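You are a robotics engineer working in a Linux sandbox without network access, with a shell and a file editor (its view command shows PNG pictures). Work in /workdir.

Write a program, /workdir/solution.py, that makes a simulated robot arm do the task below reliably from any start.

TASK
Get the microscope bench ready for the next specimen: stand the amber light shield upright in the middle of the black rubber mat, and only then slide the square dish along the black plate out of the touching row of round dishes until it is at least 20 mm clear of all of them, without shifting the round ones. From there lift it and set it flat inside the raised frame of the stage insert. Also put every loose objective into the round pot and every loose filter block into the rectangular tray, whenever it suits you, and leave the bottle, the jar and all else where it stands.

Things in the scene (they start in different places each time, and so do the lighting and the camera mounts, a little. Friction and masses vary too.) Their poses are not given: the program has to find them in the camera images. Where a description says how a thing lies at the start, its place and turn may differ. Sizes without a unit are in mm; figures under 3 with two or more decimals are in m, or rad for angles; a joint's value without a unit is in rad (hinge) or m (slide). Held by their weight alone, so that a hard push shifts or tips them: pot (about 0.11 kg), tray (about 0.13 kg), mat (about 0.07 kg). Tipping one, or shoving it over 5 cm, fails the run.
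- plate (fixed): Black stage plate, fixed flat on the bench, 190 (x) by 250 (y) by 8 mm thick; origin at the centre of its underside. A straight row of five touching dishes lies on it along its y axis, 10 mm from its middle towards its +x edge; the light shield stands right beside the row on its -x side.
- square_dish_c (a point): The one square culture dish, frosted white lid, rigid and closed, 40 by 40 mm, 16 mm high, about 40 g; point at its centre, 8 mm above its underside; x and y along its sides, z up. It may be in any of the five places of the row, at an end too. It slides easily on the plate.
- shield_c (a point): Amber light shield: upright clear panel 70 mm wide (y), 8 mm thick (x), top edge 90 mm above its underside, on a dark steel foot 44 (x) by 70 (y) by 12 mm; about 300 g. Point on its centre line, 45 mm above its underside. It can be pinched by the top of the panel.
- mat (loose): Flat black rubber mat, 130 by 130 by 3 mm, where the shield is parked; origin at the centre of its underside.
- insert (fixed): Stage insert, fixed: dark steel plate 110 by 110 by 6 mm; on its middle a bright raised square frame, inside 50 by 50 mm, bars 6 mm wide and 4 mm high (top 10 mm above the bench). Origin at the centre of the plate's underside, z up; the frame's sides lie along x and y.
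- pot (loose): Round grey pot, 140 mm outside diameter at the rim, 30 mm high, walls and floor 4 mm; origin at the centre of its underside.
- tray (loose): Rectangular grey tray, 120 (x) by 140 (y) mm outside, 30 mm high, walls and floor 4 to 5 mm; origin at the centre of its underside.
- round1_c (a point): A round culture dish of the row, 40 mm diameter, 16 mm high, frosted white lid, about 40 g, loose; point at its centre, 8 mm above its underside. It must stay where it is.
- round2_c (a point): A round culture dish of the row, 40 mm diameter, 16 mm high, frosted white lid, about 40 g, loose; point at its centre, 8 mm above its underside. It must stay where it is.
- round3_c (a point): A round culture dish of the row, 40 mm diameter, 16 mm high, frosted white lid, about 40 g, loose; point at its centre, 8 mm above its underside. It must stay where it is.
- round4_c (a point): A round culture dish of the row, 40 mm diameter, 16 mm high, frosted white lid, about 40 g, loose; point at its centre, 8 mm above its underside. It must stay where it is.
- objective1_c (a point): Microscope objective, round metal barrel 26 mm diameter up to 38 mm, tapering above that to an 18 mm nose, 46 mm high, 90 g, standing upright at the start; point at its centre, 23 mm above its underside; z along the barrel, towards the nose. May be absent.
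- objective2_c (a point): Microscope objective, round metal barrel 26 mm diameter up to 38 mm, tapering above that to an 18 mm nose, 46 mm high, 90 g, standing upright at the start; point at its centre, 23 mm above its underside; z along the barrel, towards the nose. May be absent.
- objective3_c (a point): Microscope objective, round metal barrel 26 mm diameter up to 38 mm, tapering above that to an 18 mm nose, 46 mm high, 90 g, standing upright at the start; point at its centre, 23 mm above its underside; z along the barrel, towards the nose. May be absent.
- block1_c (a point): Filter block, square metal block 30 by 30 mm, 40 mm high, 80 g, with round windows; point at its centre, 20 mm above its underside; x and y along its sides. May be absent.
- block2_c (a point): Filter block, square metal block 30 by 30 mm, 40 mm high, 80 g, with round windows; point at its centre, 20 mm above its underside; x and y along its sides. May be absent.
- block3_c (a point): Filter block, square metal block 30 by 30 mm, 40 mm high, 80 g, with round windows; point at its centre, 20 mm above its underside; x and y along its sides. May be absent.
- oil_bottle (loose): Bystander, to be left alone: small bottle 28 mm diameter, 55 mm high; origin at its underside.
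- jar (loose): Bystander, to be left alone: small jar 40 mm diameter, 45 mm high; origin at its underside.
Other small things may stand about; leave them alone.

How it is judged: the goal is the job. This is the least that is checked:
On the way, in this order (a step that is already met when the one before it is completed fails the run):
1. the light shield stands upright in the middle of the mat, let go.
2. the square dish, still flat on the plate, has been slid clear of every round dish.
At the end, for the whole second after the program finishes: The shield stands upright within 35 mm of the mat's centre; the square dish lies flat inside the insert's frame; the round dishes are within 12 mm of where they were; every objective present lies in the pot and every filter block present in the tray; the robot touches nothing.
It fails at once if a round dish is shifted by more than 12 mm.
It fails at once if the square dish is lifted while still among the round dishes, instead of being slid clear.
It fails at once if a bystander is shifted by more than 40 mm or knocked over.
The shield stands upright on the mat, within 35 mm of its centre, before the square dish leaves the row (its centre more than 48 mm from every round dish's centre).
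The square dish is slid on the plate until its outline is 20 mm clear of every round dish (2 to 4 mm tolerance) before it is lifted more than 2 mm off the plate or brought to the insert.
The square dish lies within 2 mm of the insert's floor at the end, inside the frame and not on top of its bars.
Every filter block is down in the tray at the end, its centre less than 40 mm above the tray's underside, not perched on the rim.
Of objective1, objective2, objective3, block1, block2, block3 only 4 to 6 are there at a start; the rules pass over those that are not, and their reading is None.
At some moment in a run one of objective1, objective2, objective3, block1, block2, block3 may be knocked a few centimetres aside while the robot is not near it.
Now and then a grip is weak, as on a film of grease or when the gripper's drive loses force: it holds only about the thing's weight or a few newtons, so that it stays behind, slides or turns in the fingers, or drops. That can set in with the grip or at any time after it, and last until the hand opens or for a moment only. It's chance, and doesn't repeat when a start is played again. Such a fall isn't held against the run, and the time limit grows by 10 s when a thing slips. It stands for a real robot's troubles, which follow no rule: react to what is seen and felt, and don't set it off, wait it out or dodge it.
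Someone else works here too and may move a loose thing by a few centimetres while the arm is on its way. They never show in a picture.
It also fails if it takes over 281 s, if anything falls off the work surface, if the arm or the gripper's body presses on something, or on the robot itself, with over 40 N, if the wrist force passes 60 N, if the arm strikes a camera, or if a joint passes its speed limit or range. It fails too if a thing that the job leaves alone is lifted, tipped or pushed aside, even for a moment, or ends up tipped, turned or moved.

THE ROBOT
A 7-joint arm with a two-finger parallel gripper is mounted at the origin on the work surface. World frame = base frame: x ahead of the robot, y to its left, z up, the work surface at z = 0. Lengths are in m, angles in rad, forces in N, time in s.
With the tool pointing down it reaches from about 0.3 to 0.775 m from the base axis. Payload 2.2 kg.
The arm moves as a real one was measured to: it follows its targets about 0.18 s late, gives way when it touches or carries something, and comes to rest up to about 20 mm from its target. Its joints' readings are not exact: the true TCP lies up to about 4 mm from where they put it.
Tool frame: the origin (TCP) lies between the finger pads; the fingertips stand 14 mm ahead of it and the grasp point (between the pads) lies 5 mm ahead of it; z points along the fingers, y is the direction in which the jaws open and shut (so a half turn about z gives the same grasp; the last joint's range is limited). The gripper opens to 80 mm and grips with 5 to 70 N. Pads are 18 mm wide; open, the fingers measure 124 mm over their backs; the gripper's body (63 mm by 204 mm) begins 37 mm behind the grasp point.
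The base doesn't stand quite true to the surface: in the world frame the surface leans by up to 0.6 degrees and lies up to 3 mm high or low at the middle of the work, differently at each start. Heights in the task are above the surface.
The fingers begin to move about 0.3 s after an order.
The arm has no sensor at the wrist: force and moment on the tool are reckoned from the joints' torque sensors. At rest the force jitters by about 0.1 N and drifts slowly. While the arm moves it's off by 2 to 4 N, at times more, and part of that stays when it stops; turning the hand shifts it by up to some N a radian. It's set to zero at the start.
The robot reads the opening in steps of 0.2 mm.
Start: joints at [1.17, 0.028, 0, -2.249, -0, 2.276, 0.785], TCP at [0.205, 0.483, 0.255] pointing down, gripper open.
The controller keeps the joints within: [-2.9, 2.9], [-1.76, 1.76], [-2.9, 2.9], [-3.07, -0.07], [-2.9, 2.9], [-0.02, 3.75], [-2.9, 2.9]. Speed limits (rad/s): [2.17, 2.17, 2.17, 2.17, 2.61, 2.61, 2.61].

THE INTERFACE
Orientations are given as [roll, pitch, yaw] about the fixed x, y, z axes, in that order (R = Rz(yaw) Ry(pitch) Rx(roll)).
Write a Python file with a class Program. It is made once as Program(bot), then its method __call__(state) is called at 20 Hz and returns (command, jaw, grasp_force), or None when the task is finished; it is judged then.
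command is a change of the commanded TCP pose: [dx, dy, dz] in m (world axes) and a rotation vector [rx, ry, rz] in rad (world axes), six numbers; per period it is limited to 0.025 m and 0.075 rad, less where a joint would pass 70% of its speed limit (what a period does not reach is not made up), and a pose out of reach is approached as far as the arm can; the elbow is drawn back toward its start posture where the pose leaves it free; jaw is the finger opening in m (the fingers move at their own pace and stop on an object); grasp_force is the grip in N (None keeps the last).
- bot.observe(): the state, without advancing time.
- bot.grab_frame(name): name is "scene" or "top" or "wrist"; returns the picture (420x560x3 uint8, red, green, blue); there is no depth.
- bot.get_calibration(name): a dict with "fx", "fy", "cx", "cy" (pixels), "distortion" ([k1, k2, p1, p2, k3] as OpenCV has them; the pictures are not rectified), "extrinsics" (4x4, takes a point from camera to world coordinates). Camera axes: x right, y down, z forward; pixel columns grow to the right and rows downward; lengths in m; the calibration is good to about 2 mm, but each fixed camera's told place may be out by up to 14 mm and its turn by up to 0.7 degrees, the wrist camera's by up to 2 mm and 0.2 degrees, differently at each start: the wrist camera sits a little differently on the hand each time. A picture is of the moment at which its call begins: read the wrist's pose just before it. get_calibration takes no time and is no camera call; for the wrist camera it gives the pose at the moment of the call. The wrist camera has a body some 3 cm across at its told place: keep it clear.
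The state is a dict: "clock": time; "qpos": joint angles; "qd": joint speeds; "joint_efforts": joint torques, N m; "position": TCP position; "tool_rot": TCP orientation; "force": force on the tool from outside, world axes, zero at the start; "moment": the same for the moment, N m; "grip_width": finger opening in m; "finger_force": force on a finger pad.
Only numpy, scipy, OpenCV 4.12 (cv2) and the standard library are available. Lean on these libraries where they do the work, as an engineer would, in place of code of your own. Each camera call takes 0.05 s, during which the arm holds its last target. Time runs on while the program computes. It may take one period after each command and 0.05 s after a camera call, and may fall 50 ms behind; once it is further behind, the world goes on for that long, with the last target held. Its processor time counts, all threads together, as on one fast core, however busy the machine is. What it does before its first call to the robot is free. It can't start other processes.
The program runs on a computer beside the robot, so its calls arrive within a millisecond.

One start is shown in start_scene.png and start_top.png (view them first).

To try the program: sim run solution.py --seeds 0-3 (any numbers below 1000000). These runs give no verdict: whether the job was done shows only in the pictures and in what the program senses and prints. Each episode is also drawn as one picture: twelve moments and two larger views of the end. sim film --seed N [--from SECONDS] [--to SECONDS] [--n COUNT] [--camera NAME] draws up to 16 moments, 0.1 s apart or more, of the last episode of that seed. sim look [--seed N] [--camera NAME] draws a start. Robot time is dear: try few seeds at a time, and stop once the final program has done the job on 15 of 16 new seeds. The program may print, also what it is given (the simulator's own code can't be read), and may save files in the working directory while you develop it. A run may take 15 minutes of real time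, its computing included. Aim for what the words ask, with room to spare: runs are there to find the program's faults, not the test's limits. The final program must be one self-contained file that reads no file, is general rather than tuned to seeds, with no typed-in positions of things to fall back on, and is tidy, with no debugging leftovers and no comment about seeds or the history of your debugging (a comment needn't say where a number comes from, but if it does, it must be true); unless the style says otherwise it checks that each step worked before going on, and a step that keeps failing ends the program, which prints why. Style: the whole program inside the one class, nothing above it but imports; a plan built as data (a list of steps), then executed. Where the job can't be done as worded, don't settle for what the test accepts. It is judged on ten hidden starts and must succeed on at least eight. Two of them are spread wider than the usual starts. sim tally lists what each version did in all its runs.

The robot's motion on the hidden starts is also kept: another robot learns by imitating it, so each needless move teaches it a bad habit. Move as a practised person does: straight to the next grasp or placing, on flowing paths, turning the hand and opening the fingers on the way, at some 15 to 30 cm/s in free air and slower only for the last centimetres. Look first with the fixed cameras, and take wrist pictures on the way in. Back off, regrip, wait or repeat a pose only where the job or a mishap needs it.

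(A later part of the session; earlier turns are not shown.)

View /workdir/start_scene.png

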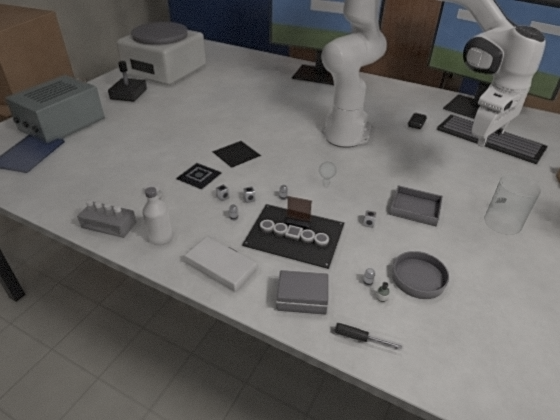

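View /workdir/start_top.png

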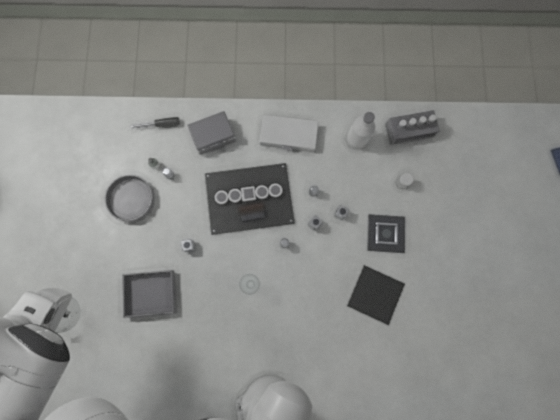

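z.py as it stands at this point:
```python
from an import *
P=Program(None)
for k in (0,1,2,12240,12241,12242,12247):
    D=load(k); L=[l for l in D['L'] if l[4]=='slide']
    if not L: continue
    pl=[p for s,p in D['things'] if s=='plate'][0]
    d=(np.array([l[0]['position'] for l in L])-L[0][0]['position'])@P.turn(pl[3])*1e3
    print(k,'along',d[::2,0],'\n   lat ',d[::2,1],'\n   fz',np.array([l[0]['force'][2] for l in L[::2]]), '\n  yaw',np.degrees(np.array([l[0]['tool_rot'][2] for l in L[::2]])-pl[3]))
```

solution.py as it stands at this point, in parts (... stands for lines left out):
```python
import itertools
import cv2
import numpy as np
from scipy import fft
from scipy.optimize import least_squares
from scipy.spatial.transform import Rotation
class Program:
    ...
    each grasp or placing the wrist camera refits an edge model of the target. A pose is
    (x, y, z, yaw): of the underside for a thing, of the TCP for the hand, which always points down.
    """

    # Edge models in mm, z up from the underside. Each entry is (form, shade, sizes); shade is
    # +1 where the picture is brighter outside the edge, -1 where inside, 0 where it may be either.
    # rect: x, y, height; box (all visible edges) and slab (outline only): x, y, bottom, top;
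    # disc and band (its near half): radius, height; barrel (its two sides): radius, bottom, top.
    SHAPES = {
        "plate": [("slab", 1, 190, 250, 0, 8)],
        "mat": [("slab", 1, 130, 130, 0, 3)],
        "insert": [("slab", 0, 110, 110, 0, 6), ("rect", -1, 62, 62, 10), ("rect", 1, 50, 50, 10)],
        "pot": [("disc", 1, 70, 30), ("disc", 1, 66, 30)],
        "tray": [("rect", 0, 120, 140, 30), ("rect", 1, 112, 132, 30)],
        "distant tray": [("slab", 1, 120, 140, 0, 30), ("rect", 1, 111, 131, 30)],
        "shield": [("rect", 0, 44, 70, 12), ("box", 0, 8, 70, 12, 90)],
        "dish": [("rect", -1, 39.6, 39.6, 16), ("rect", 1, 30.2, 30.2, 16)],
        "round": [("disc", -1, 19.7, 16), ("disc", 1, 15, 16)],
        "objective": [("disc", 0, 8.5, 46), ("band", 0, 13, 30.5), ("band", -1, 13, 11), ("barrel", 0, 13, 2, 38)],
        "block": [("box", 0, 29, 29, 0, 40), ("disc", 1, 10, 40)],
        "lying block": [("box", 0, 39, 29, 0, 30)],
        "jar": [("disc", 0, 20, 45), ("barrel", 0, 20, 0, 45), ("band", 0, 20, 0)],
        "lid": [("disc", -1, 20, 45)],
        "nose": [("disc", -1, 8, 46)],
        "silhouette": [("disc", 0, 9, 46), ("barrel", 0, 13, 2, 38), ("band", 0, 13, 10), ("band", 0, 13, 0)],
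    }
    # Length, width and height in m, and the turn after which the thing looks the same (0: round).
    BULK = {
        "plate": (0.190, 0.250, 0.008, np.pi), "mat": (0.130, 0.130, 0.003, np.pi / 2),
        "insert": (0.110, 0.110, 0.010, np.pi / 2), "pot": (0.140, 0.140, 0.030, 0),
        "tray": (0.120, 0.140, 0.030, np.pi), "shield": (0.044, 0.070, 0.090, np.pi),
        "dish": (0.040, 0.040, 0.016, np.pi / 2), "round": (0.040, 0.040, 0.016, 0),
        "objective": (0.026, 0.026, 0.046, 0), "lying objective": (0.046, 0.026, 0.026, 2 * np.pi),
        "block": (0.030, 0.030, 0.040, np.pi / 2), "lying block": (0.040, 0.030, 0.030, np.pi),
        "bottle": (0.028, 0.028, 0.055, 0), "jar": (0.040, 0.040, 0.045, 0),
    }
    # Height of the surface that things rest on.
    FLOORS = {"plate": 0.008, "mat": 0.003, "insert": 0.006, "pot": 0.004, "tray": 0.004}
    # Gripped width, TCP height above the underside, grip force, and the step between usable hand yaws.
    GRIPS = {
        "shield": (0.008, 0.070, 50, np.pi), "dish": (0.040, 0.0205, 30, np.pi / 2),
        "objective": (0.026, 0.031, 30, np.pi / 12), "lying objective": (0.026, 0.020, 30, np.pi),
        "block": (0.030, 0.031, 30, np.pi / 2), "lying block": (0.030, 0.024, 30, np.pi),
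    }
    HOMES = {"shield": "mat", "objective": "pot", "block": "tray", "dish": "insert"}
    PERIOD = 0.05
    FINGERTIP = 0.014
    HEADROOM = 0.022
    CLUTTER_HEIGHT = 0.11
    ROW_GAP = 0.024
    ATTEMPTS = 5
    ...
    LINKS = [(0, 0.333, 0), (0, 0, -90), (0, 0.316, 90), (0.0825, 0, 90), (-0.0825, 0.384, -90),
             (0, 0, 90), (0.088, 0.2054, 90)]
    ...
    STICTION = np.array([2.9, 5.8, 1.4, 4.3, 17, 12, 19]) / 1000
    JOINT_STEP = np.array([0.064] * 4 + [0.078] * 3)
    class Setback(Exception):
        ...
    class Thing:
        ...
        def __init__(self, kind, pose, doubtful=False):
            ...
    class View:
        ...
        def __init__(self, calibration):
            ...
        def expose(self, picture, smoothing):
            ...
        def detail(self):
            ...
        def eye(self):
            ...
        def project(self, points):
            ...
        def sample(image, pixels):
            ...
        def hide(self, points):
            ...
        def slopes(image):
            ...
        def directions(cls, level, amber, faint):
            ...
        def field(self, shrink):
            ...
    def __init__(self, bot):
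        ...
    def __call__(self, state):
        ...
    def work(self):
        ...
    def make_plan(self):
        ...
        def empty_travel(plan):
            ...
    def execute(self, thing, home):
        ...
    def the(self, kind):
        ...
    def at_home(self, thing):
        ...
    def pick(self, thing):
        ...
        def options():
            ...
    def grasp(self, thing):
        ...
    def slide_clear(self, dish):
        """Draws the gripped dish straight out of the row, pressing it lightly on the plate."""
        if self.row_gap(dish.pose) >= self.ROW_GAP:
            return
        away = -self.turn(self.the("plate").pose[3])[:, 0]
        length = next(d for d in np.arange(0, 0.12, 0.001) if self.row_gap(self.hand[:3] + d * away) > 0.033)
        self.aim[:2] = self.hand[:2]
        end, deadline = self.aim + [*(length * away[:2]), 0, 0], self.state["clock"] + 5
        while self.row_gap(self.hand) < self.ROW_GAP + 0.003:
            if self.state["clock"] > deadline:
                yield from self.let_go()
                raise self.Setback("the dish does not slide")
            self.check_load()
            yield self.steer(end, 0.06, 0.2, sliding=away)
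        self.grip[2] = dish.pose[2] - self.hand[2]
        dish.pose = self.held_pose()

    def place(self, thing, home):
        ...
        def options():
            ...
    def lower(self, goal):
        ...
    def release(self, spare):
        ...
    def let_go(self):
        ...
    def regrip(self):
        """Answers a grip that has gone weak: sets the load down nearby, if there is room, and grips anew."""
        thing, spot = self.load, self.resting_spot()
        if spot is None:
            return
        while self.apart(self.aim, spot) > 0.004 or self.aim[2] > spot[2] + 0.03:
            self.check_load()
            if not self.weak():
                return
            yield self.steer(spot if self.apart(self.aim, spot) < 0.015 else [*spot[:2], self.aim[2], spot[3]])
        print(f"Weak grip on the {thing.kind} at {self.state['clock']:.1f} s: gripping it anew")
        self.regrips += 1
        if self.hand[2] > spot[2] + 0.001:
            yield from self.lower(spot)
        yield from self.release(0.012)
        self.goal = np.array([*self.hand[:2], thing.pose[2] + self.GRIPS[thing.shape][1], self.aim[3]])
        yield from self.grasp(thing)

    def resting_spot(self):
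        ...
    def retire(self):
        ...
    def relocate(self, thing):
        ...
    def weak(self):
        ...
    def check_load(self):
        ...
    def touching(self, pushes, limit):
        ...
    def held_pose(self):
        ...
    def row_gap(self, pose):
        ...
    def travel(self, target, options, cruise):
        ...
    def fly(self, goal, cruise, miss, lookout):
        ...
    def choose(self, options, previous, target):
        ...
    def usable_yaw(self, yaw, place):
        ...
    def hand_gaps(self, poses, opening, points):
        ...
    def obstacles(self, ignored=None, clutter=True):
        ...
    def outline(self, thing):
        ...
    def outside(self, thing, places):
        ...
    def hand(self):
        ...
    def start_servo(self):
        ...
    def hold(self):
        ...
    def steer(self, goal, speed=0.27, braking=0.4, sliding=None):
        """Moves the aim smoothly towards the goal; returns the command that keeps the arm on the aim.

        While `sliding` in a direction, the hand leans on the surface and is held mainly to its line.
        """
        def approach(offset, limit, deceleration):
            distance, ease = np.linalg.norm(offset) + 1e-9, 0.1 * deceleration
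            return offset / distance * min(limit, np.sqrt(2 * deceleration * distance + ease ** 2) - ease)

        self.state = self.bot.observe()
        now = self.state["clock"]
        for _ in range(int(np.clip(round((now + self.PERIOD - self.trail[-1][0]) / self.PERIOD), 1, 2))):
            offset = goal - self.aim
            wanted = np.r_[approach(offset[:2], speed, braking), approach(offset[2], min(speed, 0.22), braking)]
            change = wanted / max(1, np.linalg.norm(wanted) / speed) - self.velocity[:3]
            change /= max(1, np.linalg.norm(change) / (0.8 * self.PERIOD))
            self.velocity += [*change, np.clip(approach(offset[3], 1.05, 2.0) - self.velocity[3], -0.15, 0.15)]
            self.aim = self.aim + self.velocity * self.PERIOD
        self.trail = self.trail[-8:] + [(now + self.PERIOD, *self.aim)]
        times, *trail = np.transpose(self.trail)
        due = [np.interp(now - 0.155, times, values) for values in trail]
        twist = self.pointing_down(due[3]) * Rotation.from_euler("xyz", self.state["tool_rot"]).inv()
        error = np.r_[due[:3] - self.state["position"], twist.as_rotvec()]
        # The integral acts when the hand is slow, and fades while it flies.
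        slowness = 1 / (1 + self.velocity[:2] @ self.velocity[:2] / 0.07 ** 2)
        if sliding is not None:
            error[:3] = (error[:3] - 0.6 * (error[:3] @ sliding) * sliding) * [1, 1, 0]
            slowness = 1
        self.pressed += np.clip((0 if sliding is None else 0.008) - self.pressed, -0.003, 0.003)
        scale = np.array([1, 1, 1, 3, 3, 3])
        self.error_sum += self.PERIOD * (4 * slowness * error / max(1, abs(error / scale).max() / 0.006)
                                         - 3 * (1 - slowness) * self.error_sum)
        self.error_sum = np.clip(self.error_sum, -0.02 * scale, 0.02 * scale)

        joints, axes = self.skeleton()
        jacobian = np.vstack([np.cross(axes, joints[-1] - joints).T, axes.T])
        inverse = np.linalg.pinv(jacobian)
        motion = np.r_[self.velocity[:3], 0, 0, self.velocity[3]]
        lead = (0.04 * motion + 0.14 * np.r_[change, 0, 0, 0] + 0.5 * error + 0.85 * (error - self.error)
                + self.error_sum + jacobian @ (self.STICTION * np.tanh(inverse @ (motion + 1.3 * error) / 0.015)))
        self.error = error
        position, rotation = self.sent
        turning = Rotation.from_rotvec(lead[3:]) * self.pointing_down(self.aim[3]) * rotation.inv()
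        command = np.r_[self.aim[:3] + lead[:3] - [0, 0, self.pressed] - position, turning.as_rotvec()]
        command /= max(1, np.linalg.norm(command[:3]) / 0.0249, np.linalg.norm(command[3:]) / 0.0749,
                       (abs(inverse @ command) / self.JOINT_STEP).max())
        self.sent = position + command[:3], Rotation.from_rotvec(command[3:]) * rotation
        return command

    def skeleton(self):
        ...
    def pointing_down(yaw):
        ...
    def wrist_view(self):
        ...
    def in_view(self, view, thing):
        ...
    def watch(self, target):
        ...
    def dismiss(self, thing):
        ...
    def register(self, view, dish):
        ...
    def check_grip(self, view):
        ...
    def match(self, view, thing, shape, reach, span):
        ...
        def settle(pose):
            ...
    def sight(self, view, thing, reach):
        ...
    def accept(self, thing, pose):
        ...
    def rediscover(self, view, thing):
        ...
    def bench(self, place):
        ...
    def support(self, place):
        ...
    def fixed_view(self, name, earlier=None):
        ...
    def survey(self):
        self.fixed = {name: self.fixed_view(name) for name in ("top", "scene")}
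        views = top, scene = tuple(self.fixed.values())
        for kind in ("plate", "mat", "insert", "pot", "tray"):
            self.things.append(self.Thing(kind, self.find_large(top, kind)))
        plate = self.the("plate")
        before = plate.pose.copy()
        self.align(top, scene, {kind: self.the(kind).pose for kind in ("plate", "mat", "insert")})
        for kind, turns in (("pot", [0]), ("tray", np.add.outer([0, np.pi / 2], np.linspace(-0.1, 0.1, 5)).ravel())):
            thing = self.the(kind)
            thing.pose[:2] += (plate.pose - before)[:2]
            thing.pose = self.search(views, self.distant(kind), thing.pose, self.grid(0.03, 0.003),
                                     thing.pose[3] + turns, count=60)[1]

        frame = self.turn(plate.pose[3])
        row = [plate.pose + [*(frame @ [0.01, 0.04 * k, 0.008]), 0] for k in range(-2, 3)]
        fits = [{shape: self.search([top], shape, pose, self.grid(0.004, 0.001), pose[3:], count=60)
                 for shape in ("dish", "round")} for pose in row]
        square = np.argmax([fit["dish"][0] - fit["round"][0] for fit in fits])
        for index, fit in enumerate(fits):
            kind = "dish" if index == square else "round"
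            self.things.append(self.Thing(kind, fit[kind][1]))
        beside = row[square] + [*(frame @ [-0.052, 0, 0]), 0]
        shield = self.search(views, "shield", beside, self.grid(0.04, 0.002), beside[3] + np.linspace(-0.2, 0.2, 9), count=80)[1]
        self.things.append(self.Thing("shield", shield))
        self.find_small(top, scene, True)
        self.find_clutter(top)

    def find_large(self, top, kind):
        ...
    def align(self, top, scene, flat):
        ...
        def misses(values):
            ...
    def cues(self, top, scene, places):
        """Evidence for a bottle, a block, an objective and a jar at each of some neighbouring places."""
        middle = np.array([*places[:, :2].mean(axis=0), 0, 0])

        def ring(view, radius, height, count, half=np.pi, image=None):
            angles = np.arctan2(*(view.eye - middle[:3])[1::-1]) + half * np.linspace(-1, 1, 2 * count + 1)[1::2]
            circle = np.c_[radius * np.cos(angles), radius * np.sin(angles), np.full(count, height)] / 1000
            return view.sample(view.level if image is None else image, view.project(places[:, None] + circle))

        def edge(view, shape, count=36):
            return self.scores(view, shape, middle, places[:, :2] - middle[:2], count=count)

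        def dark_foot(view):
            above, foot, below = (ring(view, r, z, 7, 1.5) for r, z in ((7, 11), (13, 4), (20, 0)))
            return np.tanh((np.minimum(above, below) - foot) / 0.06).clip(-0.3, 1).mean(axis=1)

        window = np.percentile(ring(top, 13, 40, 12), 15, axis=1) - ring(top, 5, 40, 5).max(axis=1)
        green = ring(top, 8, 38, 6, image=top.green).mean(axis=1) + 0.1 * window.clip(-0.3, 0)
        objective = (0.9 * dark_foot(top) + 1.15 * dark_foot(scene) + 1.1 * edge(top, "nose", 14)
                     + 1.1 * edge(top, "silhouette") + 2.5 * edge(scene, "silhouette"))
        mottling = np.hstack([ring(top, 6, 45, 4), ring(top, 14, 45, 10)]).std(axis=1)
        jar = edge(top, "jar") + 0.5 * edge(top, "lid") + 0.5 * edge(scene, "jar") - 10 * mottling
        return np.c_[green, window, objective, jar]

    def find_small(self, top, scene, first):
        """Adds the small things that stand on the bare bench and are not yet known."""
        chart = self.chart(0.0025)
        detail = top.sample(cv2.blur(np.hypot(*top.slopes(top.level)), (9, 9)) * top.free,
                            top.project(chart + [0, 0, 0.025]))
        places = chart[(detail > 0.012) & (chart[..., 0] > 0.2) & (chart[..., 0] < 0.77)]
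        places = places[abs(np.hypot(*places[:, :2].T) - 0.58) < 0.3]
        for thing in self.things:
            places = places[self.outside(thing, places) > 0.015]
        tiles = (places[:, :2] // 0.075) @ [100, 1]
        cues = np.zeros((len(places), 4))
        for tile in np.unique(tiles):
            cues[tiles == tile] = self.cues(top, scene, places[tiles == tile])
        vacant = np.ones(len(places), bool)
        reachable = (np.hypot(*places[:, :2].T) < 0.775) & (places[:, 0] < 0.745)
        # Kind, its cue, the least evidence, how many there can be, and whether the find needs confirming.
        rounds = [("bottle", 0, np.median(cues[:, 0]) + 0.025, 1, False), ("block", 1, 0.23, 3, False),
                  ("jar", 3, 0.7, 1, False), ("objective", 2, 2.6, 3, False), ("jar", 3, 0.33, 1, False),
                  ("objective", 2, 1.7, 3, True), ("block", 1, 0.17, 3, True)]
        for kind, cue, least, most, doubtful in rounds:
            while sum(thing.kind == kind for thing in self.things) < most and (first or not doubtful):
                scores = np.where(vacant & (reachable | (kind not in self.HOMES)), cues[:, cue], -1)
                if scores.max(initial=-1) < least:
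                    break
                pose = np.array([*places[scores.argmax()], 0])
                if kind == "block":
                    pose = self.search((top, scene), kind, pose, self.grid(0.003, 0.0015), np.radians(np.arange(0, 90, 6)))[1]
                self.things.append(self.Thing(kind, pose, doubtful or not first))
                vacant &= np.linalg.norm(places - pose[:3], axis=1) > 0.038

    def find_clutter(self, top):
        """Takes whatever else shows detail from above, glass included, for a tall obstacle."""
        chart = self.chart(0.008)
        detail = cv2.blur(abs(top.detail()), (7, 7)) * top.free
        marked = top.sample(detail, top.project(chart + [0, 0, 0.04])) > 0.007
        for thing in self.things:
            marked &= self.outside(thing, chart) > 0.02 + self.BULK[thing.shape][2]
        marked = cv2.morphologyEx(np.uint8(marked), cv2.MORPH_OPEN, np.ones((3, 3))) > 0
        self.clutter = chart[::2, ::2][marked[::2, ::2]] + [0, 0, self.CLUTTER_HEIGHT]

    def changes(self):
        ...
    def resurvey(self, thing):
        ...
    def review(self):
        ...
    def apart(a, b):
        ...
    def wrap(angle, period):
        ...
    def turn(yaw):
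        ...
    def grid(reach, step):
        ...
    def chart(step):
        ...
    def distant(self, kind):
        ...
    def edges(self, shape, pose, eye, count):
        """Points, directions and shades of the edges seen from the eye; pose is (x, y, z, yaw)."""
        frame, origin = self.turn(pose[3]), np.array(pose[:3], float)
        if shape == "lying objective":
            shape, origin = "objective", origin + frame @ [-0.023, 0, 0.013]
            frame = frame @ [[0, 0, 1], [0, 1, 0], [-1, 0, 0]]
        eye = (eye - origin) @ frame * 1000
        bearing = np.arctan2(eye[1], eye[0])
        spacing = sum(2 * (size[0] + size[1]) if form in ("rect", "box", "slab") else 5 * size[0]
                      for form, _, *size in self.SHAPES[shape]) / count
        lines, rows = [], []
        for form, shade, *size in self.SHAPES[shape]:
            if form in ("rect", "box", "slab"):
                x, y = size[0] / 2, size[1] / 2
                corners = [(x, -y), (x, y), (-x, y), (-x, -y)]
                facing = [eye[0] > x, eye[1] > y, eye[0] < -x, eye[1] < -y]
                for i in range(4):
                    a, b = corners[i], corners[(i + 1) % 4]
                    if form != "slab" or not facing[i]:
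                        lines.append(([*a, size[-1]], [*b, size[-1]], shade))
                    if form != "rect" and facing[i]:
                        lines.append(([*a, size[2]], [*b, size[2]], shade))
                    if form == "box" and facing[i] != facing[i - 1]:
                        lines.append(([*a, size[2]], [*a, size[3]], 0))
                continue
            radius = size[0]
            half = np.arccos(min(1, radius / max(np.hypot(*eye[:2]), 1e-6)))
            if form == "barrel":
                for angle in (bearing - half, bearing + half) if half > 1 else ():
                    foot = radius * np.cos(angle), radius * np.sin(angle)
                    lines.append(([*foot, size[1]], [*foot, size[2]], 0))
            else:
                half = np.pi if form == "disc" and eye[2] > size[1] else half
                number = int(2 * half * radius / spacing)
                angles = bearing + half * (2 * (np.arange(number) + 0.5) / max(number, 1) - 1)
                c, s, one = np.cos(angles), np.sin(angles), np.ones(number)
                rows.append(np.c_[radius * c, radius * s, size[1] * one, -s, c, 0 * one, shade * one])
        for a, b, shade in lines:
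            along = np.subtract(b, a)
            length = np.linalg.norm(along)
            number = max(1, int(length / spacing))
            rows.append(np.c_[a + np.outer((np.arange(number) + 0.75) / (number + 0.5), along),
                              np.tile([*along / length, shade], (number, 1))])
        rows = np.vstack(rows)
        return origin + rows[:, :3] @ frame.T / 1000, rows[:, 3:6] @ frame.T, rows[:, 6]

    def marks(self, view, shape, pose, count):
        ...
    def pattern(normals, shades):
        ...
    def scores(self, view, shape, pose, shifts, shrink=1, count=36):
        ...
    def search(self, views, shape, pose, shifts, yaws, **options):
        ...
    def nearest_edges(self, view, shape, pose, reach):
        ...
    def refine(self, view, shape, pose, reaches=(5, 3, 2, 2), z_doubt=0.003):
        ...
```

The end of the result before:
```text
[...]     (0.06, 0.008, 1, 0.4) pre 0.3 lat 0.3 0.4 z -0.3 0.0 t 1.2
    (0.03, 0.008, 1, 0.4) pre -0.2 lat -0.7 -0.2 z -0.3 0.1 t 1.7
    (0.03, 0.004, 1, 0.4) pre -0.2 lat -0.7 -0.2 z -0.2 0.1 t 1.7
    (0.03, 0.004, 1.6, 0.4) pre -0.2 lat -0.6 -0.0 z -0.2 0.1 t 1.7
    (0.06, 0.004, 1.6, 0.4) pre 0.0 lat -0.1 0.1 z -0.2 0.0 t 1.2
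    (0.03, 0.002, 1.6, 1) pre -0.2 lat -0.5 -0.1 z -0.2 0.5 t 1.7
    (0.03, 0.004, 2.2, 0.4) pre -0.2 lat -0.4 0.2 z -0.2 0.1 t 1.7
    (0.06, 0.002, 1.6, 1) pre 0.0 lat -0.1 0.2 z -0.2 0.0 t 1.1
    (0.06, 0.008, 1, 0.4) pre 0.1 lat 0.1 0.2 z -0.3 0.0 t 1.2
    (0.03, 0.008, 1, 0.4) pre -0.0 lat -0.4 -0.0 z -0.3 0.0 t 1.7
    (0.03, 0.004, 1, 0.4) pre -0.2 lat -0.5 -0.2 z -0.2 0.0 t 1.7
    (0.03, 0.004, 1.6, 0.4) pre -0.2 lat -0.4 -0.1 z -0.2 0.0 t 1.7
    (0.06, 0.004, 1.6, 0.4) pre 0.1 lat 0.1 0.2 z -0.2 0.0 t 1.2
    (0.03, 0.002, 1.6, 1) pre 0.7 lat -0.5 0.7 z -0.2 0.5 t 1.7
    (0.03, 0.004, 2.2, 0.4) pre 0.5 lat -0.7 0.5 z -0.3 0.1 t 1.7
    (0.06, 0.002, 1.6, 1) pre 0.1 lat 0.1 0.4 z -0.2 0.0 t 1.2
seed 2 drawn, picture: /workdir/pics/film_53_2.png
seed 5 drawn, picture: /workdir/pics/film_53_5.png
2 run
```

```bash
cd /workdir && python3 - <<'E'
s=open('solution.py').read()
def rep(a,b,n=1):
    global s
    assert s.count(a)==n,(s.count(a),a)
    s=s.replace(a,b)
# slide
rep("error[:3] = (error[:3] - 0.6 * (error[:3] @ sliding) * sliding) * [1, 1, 0]","error[:3] = (1.6 * error[:3] - 1.2 * (error[:3] @ sliding) * sliding) * [1, 1, 0]")
rep("(0 if sliding is None else 0.008)","(0 if sliding is None else 0.004)")
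rep('''        """Draws the gripped dish straight out of the row, pressing it lightly on the plate."""
        if self.row_gap(dish.pose) >= self.ROW_GAP:
            return
        away = -self.turn(self.the("plate").pose[3])[:, 0]
        length = next(d for d in np.arange(0, 0.12, 0.001) if self.row_gap(self.hand[:3] + d * away) > 0.033)
        self.aim[:2] = self.hand[:2]
        end, deadline = self.aim + [*(length * away[:2]), 0, 0], self.state["clock"] + 5
''','''        """Draws the gripped dish out of the row, pressing it lightly on the plate.

        Rubbing on a round dish that has others behind it rolls it along, so the line leans to
        the side with fewer of them.
        """
        if self.row_gap(dish.pose) >= self.ROW_GAP:
            return
        across, along, _ = self.turn(self.the("plate").pose[3]).T
        balance = sum(np.sign((dish.pose - thing.pose)[:3] @ along) for thing in self.things if thing.kind == "round")
        away = self.turn(-0.0075 * balance * abs(balance)) @ -across
        length = next(d for d in np.arange(0, 0.12, 0.001) if self.row_gap(self.hand[:3] + d * away) > 0.033)
        self.aim[:2] = start = self.hand[:2]
        end, deadline = self.aim + [*(length * away[:2]), 0, 0], self.state["clock"] + 6
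''')
rep("yield self.steer(end, 0.06, 0.2, sliding=away)","yield self.steer(end, 0.045 if self.apart(self.hand, start) < 0.02 else 0.08, 0.2, sliding=away)")
# regrip
rep("        if self.hand[2] > spot[2] + 0.001:\n","        if max(self.hand[2], self.aim[2]) > spot[2] + 0.001:\n")
# flask
rep('''        "lid": [("disc", -1, 20, 45)],
''','''        "flask": [("ball", 1, 28, 66)],
        "lid": [("disc", -1, 20, 45)],
''')
rep('''"jar": (0.040, 0.040, 0.045, 0),
''','''"jar": (0.040, 0.040, 0.045, 0),
        "flask": (0.056, 0.056, 0.094, 0),
''')
rep("# disc and band (its near half): radius, height; barrel (its two sides): radius, bottom, top.","# ball, disc and band (a disc's near half): radius, height; barrel (its two sides): radius, bottom, top.")
rep('''            if form == "barrel":
''','''            if form == "ball":
                towards = eye - [0, 0, size[1]]
                distance = np.linalg.norm(towards)
                side = np.array([-np.sin(bearing), np.cos(bearing), 0])
                up = np.cross(towards / distance, side)
                angles = np.linspace(0, 2 * np.pi, count, endpoint=False)[:, None]
                c, s, inset = np.cos(angles), np.sin(angles), min(1, (radius / distance) ** 2)
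                rim = [0, 0, size[1]] + inset * towards + radius * np.sqrt(1 - inset) * (c * side + s * up)
                rows.append(np.c_[rim, c * up - s * side, np.full(count, shade)])
            elif form == "barrel":
''')
rep('''        return np.c_[green, window, objective, jar]''','''        return np.c_[green, window, objective, jar, edge(top, "flask", 20) + edge(scene, "flask", 20)]''')
rep("cues = np.zeros((len(places), 4))","cues = np.zeros((len(places), 5))")
open('solution.py','w').write(s)
E
cat > z.py <<'E'
import sys,pickle,numpy as np
from solution import Program
np.set_printoptions(precision=2,suppress=True,linewidth=200)
exec(open('off.py').read().split('T=[]')[0])
for i in range(40):
    P=Program(Bot(i));P.state={'qpos':np.array([1.17,.028,0,-2.249,0,2.276,.785])};P.survey()
    top,scene=P.fixed.values(); o=[]
    mid=np.array([.32,.04,0,0]);g=P.grid(.09,.002)
    for R,sh in ((27,1),(28,1),(29,1),(28,0),(25,-1)):
        P.SHAPES['flask']=[('ball',sh,R,66)]
        a,b=(P.scores(v,'flask',mid,g,count=24) for v in (top,scene)); j=(a+b).argmax(); o+=[a[j],b[j]]
    P.SHAPES['flask']=[('ball',1,29,66),('ball',-1,24,66)]
    a,b=(P.scores(v,'flask',mid,g,count=24) for v in (top,scene)); j=(a+b).argmax(); o+=[a[j],b[j],a.max(),b.max()]
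    p=mid[:2]+g[j]
    import cv2
    det=top.sample(cv2.blur(np.hypot(*top.slopes(top.level)), (9, 9)),top.project(np.array([[[*p,.025]]])))
    print(i,np.array(o),p*1e3,det[0]*100)
E
OMP_NUM_THREADS=1 python3 z.py
```

```text
0 [0.01 0.23 0.05 0.22 0.07 0.23 0.36 0.15 0.55 0.25 0.3  0.26 0.3  0.26] [314.  60.] [0.94]
1 [0.35 0.57 0.49 0.65 0.57 0.68 0.41 0.56 0.22 0.26 0.45 0.46 0.5  0.49] [316.  56.] [2.06]
2 [0.41 0.5  0.63 0.56 0.73 0.61 0.54 0.5  0.25 0.31 0.6  0.46 0.6  0.53] [310.  60.] [2.51]
3 [0.35 0.4  0.55 0.51 0.65 0.61 0.43 0.48 0.2  0.38 0.54 0.52 0.54 0.58] [302.  58.] [2.]
4 [0.37 0.04 0.37 0.04 0.36 0.04 0.19 0.04 0.06 0.1  0.1  0.02 0.11 0.06] [386. 102.] [9.04]
5 [0.33 0.51 0.47 0.55 0.58 0.59 0.46 0.48 0.14 0.49 0.53 0.47 0.53 0.51] [312.  56.] [2.13]
6 [0.33 0.46 0.51 0.52 0.6  0.53 0.41 0.47 0.17 0.26 0.5  0.35 0.5  0.4 ] [318.  60.] [1.71]
7 [0.43 0.53 0.55 0.6  0.65 0.6  0.47 0.51 0.12 0.46 0.51 0.45 0.51 0.48] [298.  60.] [2.31]
8 [0.48 0.55 0.65 0.66 0.73 0.68 0.57 0.57 0.26 0.22 0.58 0.44 0.58 0.51] [320.  66.] [2.37]
9 [0.15 0.3  0.18 0.34 0.21 0.35 0.38 0.32 0.55 0.33 0.35 0.39 0.36 0.41] [316.  56.] [1.18]
10 [0.19 0.49 0.33 0.57 0.42 0.61 0.26 0.47 0.2  0.27 0.42 0.42 0.43 0.46] [316.  62.] [1.48]
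11 [0.24 0.52 0.31 0.57 0.35 0.57 0.41 0.45 0.27 0.37 0.39 0.45 0.4  0.46] [304.  62.] [1.69]
12 [0.34 0.42 0.5  0.51 0.59 0.58 0.41 0.44 0.23 0.22 0.49 0.45 0.49 0.46] [302.  72.] [1.65]
13 [0.43 0.6  0.62 0.68 0.71 0.72 0.54 0.6  0.19 0.3  0.56 0.47 0.56 0.57] [310.  68.] [2.31]
14 [0.46 0.46 0.64 0.59 0.72 0.64 0.56 0.5  0.21 0.28 0.57 0.44 0.57 0.49] [304.  74.] [2.45]
15 [0.39 0.47 0.54 0.59 0.63 0.65 0.46 0.51 0.2  0.3  0.48 0.47 0.54 0.54] [306.  64.] [2.03]
16 [0.36 0.49 0.56 0.55 0.66 0.62 0.45 0.48 0.25 0.23 0.56 0.47 0.56 0.5 ] [310.  74.] [1.8]
17 [0.35 0.45 0.47 0.54 0.56 0.6  0.42 0.48 0.18 0.32 0.48 0.46 0.48 0.52] [306.  62.] [1.85]
18 [0.47 0.07 0.45 0.08 0.42 0.08 0.23 0.08 0.26 0.09 0.14 0.03 0.16 0.09] [408.  28.] [8.82]
19 [0.37 0.58 0.57 0.61 0.65 0.61 0.48 0.52 0.13 0.32 0.47 0.43 0.52 0.47] [308.  68.] [1.81]
20 [0.42 0.58 0.58 0.71 0.66 0.76 0.5  0.64 0.24 0.29 0.52 0.51 0.53 0.52] [306.  74.] [2.29]
21 [ 0.01  0.08 -0.    0.09 -0.    0.08  0.12  0.    0.19  0.03  0.06  0.01  0.06  0.03] [334. 120.] [0.31]
22 [0.39 0.53 0.6  0.55 0.7  0.59 0.53 0.45 0.11 0.42 0.55 0.43 0.55 0.49] [308.  54.] [2.07]
23 [0.34 0.54 0.54 0.55 0.65 0.55 0.45 0.47 0.19 0.36 0.44 0.49 0.54 0.52] [300.  54.] [1.83]
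24 [0.38 0.51 0.54 0.6  0.64 0.66 0.48 0.51 0.23 0.36 0.54 0.5  0.58 0.55] [300.  70.] [2.29]
25 [0.3  0.54 0.42 0.6  0.51 0.6  0.35 0.52 0.   0.49 0.43 0.39 0.47 0.53] [306.  64.] [1.55]
26 [0.24 0.37 0.35 0.42 0.43 0.43 0.34 0.38 0.24 0.25 0.45 0.3  0.45 0.39] [308.  70.] [1.34]
27 [0.44 0.38 0.62 0.43 0.6  0.58 0.52 0.46 0.18 0.33 0.52 0.43 0.52 0.55] [312.  46.] [2.18]
28 [0.31 0.48 0.51 0.55 0.61 0.61 0.43 0.45 0.13 0.42 0.51 0.46 0.51 0.49] [306.  66.] [1.8]
29 [0.41 0.48 0.58 0.62 0.67 0.68 0.5  0.57 0.19 0.33 0.53 0.49 0.55 0.57] [318.  56.] [2.3]
30 [0.42 0.5  0.59 0.61 0.7  0.66 0.53 0.53 0.17 0.34 0.55 0.47 0.55 0.53] [306.  56.] [2.18]
31 [0.21 0.44 0.25 0.47 0.26 0.51 0.41 0.39 0.37 0.3  0.39 0.39 0.39 0.42] [312.  48.] [1.24]
32 [0.47 0.54 0.64 0.58 0.74 0.59 0.57 0.5  0.13 0.35 0.57 0.37 0.57 0.43] [304.  74.] [2.58]
33 [0.08 0.4  0.14 0.46 0.18 0.48 0.27 0.33 0.43 0.15 0.33 0.36 0.38 0.41] [312.  60.] [0.92]
34 [0.36 0.51 0.55 0.56 0.62 0.62 0.46 0.48 0.15 0.32 0.49 0.42 0.49 0.48] [316.  58.] [2.01]
35 [ 0.28 -0.03  0.16  0.1   0.23  0.1   0.18  0.05  0.14 -0.    0.17  0.03  0.17  0.1 ] [356. 118.] [1.39]
36 [0.43 0.59 0.6  0.68 0.69 0.69 0.53 0.6  0.16 0.35 0.48 0.53 0.54 0.56] [308.  70.] [2.07]
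37 [0.32 0.37 0.5  0.37 0.58 0.44 0.42 0.37 0.2  0.32 0.51 0.38 0.51 0.39] [322.  60.] [2.07]
38 [0.38 0.62 0.51 0.66 0.62 0.65 0.46 0.59 0.17 0.33 0.49 0.42 0.5  0.47] [306.  62.] [2.07]
39 [0.48 0.45 0.65 0.58 0.73 0.63 0.57 0.5  0.21 0.33 0.57 0.47 0.57 0.53] [318.  50.] [2.26]
```

```bash
cd /workdir && cat > z.py <<'E'
import sys,pickle,numpy as np,cv2
from solution import Program
np.set_printoptions(precision=2,suppress=True,linewidth=200)
exec(open('off.py').read().split('T=[]')[0])
T=[]
for i in (0,33,9,31,2,4,18,21,35,26,11,10):
    P=Program(Bot(i));P.state={'qpos':np.array([1.17,.028,0,-2.249,0,2.276,.785])};P.survey()
    r=[]
    for v in P.fixed.values():
        c=v.project(np.array([.31,.06,.066])); L=v.level-cv2.GaussianBlur(v.level,(0,0),8)
        r.append(cv2.resize(np.uint8((128+cv2.getRectSubPix(L,(60,60),tuple(map(float,c)))*1200).clip(0,255)),None,fx=4,fy=4))
    T.append(np.vstack(r))
cv2.imwrite('m.png',np.vstack([np.hstack(T[:6]),np.hstack(T[6:])]))
E
OMP_NUM_THREADS=1 python3 z.py
```

View /workdir/m.png

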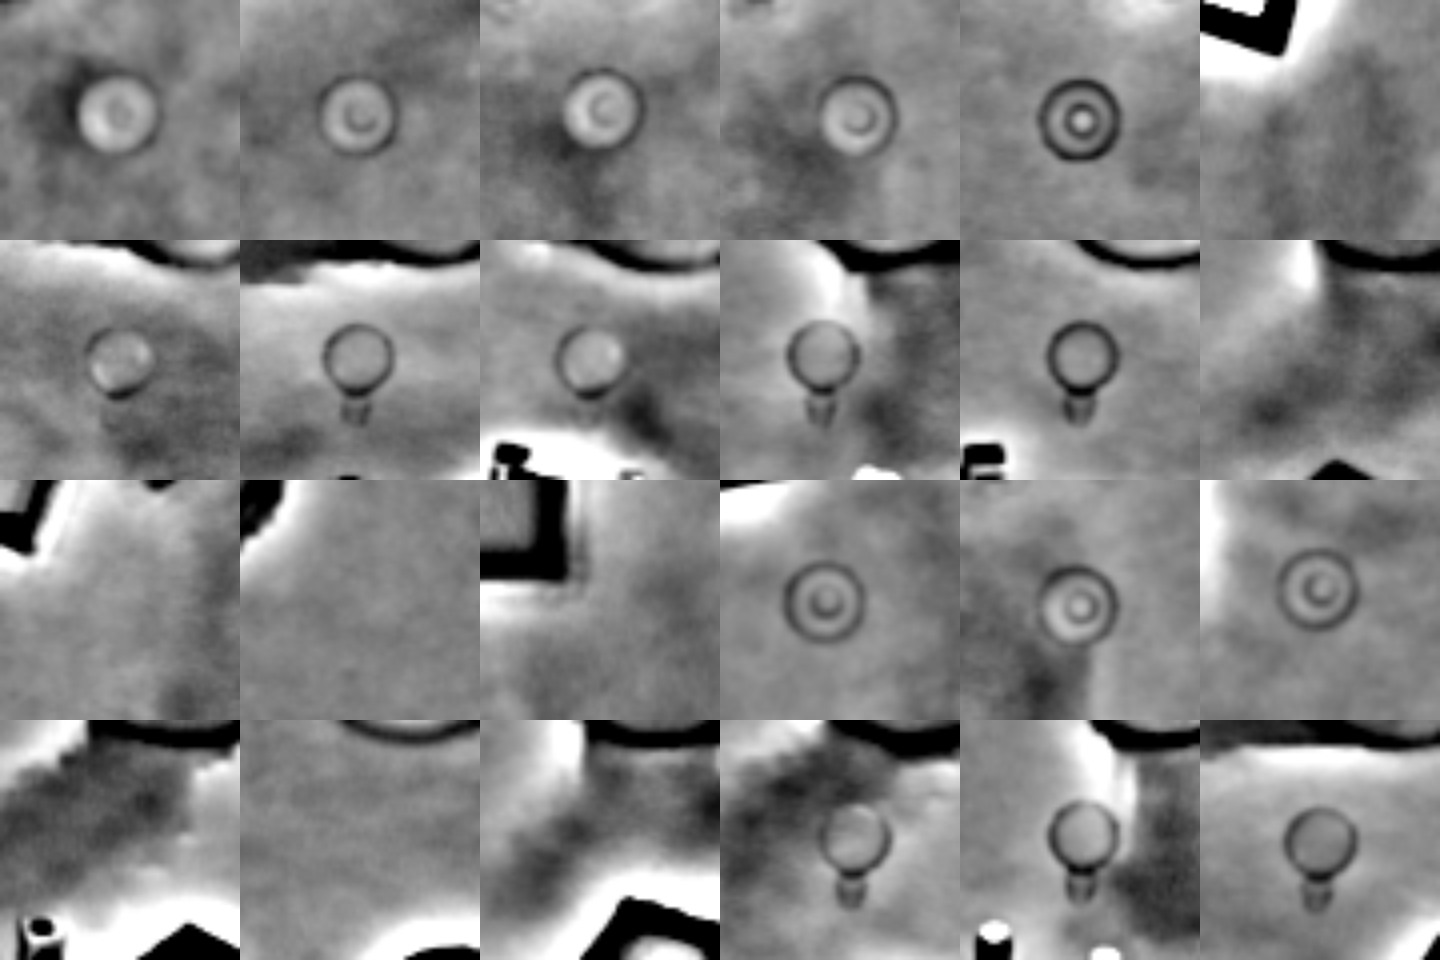

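```bash
cd /workdir && python3 - <<'E'
s=open('solution.py').read()
def rep(a,b,n=1):
    global s
    assert s.count(a)==n,(s.count(a),a)
    s=s.replace(a,b)
rep('''        "flask": [("ball", 1, 28, 66)],
''','')
rep("# ball, disc and band (a disc's near half): radius","# disc and band (its near half): radius")
a=s.index('            if form == "ball":');b=s.index('            elif form == "barrel":')
s=s[:a]+'            if form == "barrel":'+s[b+len('            elif form == "barrel":'):]
rep(''', edge(top, "flask", 20) + edge(scene, "flask", 20)]''',']')
rep("cues = np.zeros((len(places), 5))","cues = np.zeros((len(places), 4))")
rep('''        self.find_small(top, scene, True)
''','''        self.find_flask(top)
        self.find_small(top, scene, True)
''')
rep('''    def find_clutter(self, top):''','''    def find_flask(self, top):
        """Adds the glass flask, if there is one: its bulb shows only as a thin dark ring."""
        step, height, radius = 0.002, 0.066, 0.027
        chart = self.chart(step)
        darkness = top.sample(np.tanh(-top.detail() / 0.005) * top.free, top.project(chart + [0, 0, height]))
        ring = np.float32(abs(step * np.hypot(*np.mgrid[-15:16, -15:16]) - radius) < 0.6 * step)
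        scores = cv2.filter2D(darkness, -1, ring / ring.sum())
        cells = np.argwhere(scores > 0.3)
        places, scores = chart[tuple(cells.T)], scores[tuple(cells.T)]
        scores *= (np.hypot(*places[:, :2].T) < 0.75) & (places[:, 0] < 0.75)
        for thing in self.things:
            scores *= self.outside(thing, places) > radius
        self.dbg=(places,scores)
        if scores.max(initial=0) > 0.6:
            self.things.append(self.Thing("flask", [*places[scores.argmax()], 0]))

    def find_clutter(self, top):''')
open('solution.py','w').write(s)
E
cat > z.py <<'E'
import sys,pickle,numpy as np,cv2
from solution import Program
np.set_printoptions(precision=2,suppress=True,linewidth=200)
exec(open('off.py').read().split('T=[]')[0])
for i in range(40):
    P=Program(Bot(i));P.state={'qpos':np.array([1.17,.028,0,-2.249,0,2.276,.785])};P.survey()
    p,s=P.dbg;o=[]
    for k in range(3):
        j=s.argmax();o.append('%.2f %s'%(s[j],(p[j,:2]*1e3).round()));s[np.linalg.norm(p-p[j],axis=1)<.04]=0
    print(i,*o)
E
OMP_NUM_THREADS=1 python3 z.py
```

```text
0 0.67 [ 620. -382.] 0.61 [314.  62.] 0.52 [256. 308.]
1 0.94 [318.  58.] 0.49 [ 610. -400.] 0.48 [ 142. -174.]
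2 0.95 [310.  60.] 0.62 [100. 232.] 0.44 [492. 508.]
3 0.95 [302.  58.] 0.76 [ 644. -358.] 0.48 [596. 312.]
4 0.58 [ 660. -344.] 0.47 [168.  84.] 0.46 [320.  -4.]
5 0.97 [312.  56.] 0.73 [ 644. -372.] 0.69 [100. 108.]
6 0.96 [318.  60.] 0.55 [ 652. -370.] 0.53 [496. 546.]
7 0.91 [298.  58.] 0.81 [ 666. -256.] 0.74 [ 702. -236.]
8 0.92 [320.  66.] 0.64 [ 658. -356.] 0.47 [100. 168.]
9 0.84 [316.  60.] 0.61 [ 598. -386.] 0.51 [278.  94.]
10 0.95 [316.  62.] 0.75 [ 610. -392.] 0.53 [482. 246.]
11 0.95 [304.  62.] 0.75 [ 586. -342.] 0.50 [134.  70.]
12 0.91 [302.  72.] 0.60 [ 644. -322.] 0.56 [558. 230.]
13 0.95 [310.  68.] 0.84 [ 642. -334.] 0.51 [196. 294.]
14 0.90 [304.  74.] 0.55 [ 722. -194.] 0.48 [ 636. -354.]
15 0.96 [306.  62.] 0.70 [ 724. -166.] 0.64 [ 500. -336.]
16 0.93 [310.  74.] 0.83 [ 572. -332.] 0.41 [730. 160.]
17 0.92 [308.  62.] 0.57 [ 592. -398.] 0.49 [260. 316.]
18 0.66 [ 614. -366.] 0.62 [462. 566.] 0.55 [104.   8.]
19 0.91 [310.  68.] 0.62 [ 626. -306.] 0.42 [294. 440.]
20 0.89 [308.  74.] 0.83 [ 614. -352.] 0.48 [100. 138.]
21 0.41 [616. 116.] 0.35 [ 216. -544.] 0.33 [ 100. -644.]
22 0.94 [308.  54.] 0.69 [ 620. -410.] 0.50 [698. 178.]
23 0.95 [302.  56.] 0.72 [ 702. -226.] 0.65 [ 600. -358.]
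24 0.97 [300.  68.] 0.79 [ 628. -376.] 0.51 [112. 272.]
25 0.93 [308.  62.] 0.55 [ 626. -250.] 0.47 [584. 318.]
26 0.96 [308.  70.] 0.66 [ 612. -360.] 0.47 [346. 580.]
27 0.90 [312.  46.] 0.62 [ 584. -412.] 0.37 [ 178. -634.]
28 0.96 [306.  66.] 0.69 [ 680. -226.] 0.49 [ 610. -362.]
29 0.94 [318.  58.] 0.53 [558. 340.] 0.42 [ 660. -356.]
30 0.93 [306.  56.] 0.52 [ 642. -374.] 0.42 [294. 104.]
31 0.92 [310.  48.] 0.64 [100.  38.] 0.52 [ 626. -412.]
32 0.92 [304.  74.] 0.70 [190. 294.] 0.53 [100. 210.]
33 0.96 [312.  62.] 0.54 [366. 394.] 0.46 [318. 116.]
34 0.92 [316.  58.] 0.86 [ 714. -204.] 0.64 [ 604. -266.]
35 0.63 [ 614. -360.] 0.48 [186.  80.] 0.47 [128. 112.]
36 0.94 [310.  68.] 0.57 [ 608. -332.] 0.45 [728.  42.]
37 0.95 [322.  60.] 0.81 [ 654. -366.] 0.55 [722. 146.]
38 0.92 [306.  64.] 0.83 [ 686. -240.] 0.37 [370. 130.]
39 0.92 [318.  50.] 0.51 [550. 234.] 0.48 [ 464. -160.]
```

```bash
cd /workdir && python3 - <<'E'
s=open('solution.py').read()
a=s.index('    def find_flask(self, top):');b=s.index('    def find_clutter')
s=s[:a]+'''    def find_flask(self, views):
        """Adds the glass flask, if there is one: its bulb shows only as a thin dark ring."""
        chart, radius = self.chart(0.002), 0.027
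        scores = 0
        for view in views:
            centres = chart + [0, 0, 0.066]
            sizes = radius * view.focal[0] / ((centres - view.eye) @ view.pose[:3, 2])
            darkness = np.tanh(-view.detail() / 0.005) * view.free
            pixels, matched = view.project(centres), np.zeros(sizes.shape)
            for size in np.arange(7, 12, 0.5):
                ring = np.float32(np.maximum(1 - abs(np.hypot(*np.mgrid[-13:14, -13:14]) - size), 0))
                near = abs(sizes - size) <= 0.25
                matched[near] = view.sample(cv2.filter2D(darkness, -1, ring / ring.sum()), pixels)[near]
            scores = scores + matched / len(views)
        cells = np.argwhere(scores > 0.2)
        places, scores = chart[tuple(cells.T)], scores[tuple(cells.T)]
        scores *= (np.hypot(*places[:, :2].T) < 0.75) & (places[:, 0] < 0.75)
        for thing in self.things:
            scores *= self.outside(thing, places) > radius
        self.dbg=(places,scores)
        if scores.max(initial=0) > 0.6:
            self.things.append(self.Thing("flask", [*places[scores.argmax()], 0]))

'''+s[b:]
s=s.replace("self.find_flask(top)","self.find_flask(views)")
open('solution.py','w').write(s)
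E
OMP_NUM_THREADS=1 python3 z.py
```

```text
0 0.53 [314.  62.] 0.33 [ 622. -384.] 0.31 [ 122. -152.]
1 0.69 [318.  58.] 0.41 [188. -82.] 0.32 [ 294. -204.]
2 0.69 [308.  60.] 0.47 [108. 234.] 0.42 [140. 204.]
3 0.75 [302.  58.] 0.35 [ 644. -358.] 0.26 [272. -40.]
4 0.33 [ 664. -348.] 0.26 [348. 610.] 0.26 [302.  66.]
5 0.69 [312.  56.] 0.29 [100. 114.] 0.28 [ 208. -234.]
6 0.71 [316.  60.] 0.32 [496. 548.] 0.27 [354. -42.]
7 0.67 [298.  58.] 0.29 [ 710. -236.] 0.24 [ 354. -578.]
8 0.72 [318.  66.] 0.39 [220. 206.] 0.35 [156. 176.]
9 0.53 [316.  58.] 0.33 [328. 114.] 0.31 [ 270. -300.]
10 0.70 [316.  62.] 0.38 [ 184. -166.] 0.35 [ 138. -108.]
11 0.69 [304.  62.] 0.37 [214. 206.] 0.31 [312. 114.]
12 0.79 [302.  72.] 0.26 [ 208. -532.] 0.25 [ 300. -100.]
13 0.60 [310.  68.] 0.50 [208. 256.] 0.44 [118. 220.]
14 0.76 [302.  74.] 0.23 [188. 350.] 0.23 [ 200. -318.]
15 0.69 [306.  64.] 0.28 [ 498. -336.] 0.25 [ 566. -418.]
16 0.71 [308.  74.] 0.29 [100. 268.] 0.27 [110. 308.]
17 0.67 [306.  64.] 0.36 [244. 184.] 0.30 [200. 204.]
18 0.40 [290. -20.] 0.34 [356. -22.] 0.33 [464. 566.]
19 0.62 [308.  68.] 0.28 [100. 258.] 0.27 [306. -18.]
20 0.67 [306.  74.] 0.37 [144. 316.] 0.36 [216. 216.]
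21 0.26 [ 206. -720.] 0.24 [ 178. -592.] 0.23 [ 160. -114.]
22 0.57 [308.  54.] 0.30 [462. 274.] 0.28 [ 548. -284.]
23 0.62 [300.  56.] 0.24 [174. 282.] 0.24 [ 700. -226.]
24 0.70 [300.  70.] 0.49 [182. 300.] 0.46 [ 626. -374.]
25 0.61 [306.  62.] 0.46 [ 626. -252.] 0.22 [218. 282.]
26 0.65 [308.  70.] 0.35 [442. 586.] 0.34 [328.  -6.]
27 0.68 [310.  46.] 0.25 [ 210. -350.] 0.24 [ 142. -156.]
28 0.73 [304.  66.] 0.24 [ 706. -252.] 0.23 [ 198. -320.]
29 0.70 [316.  56.] 0.31 [112. 284.] 0.27 [558. 338.]
30 0.69 [306.  56.] 0.28 [ 422. -514.] 0.26 [294. 606.]
31 0.62 [310.  48.] 0.36 [194. 146.] 0.29 [308.  98.]
32 0.54 [304.  74.] 0.39 [240. 290.] 0.37 [190. 292.]
33 0.52 [312.  60.] 0.37 [ 216. -168.] 0.36 [ 178. -114.]
34 0.66 [316.  56.] 0.33 [ 714. -204.] 0.30 [648. 366.]
35 0.27 [ 618. -360.] 0.25 [186.  78.] 0.25 [128. 112.]
36 0.62 [308.  70.] 0.24 [208. 342.] 0.21 [232. 230.]
37 0.74 [322.  60.] 0.30 [ 124. -338.] 0.29 [296. 170.]
38 0.65 [306.  62.] 0.23 [ 288. -628.] 0.23 [338. -86.]
39 0.68 [318.  50.] 0.23 [ 228. -178.] 0.22 [ 302. -582.]
```

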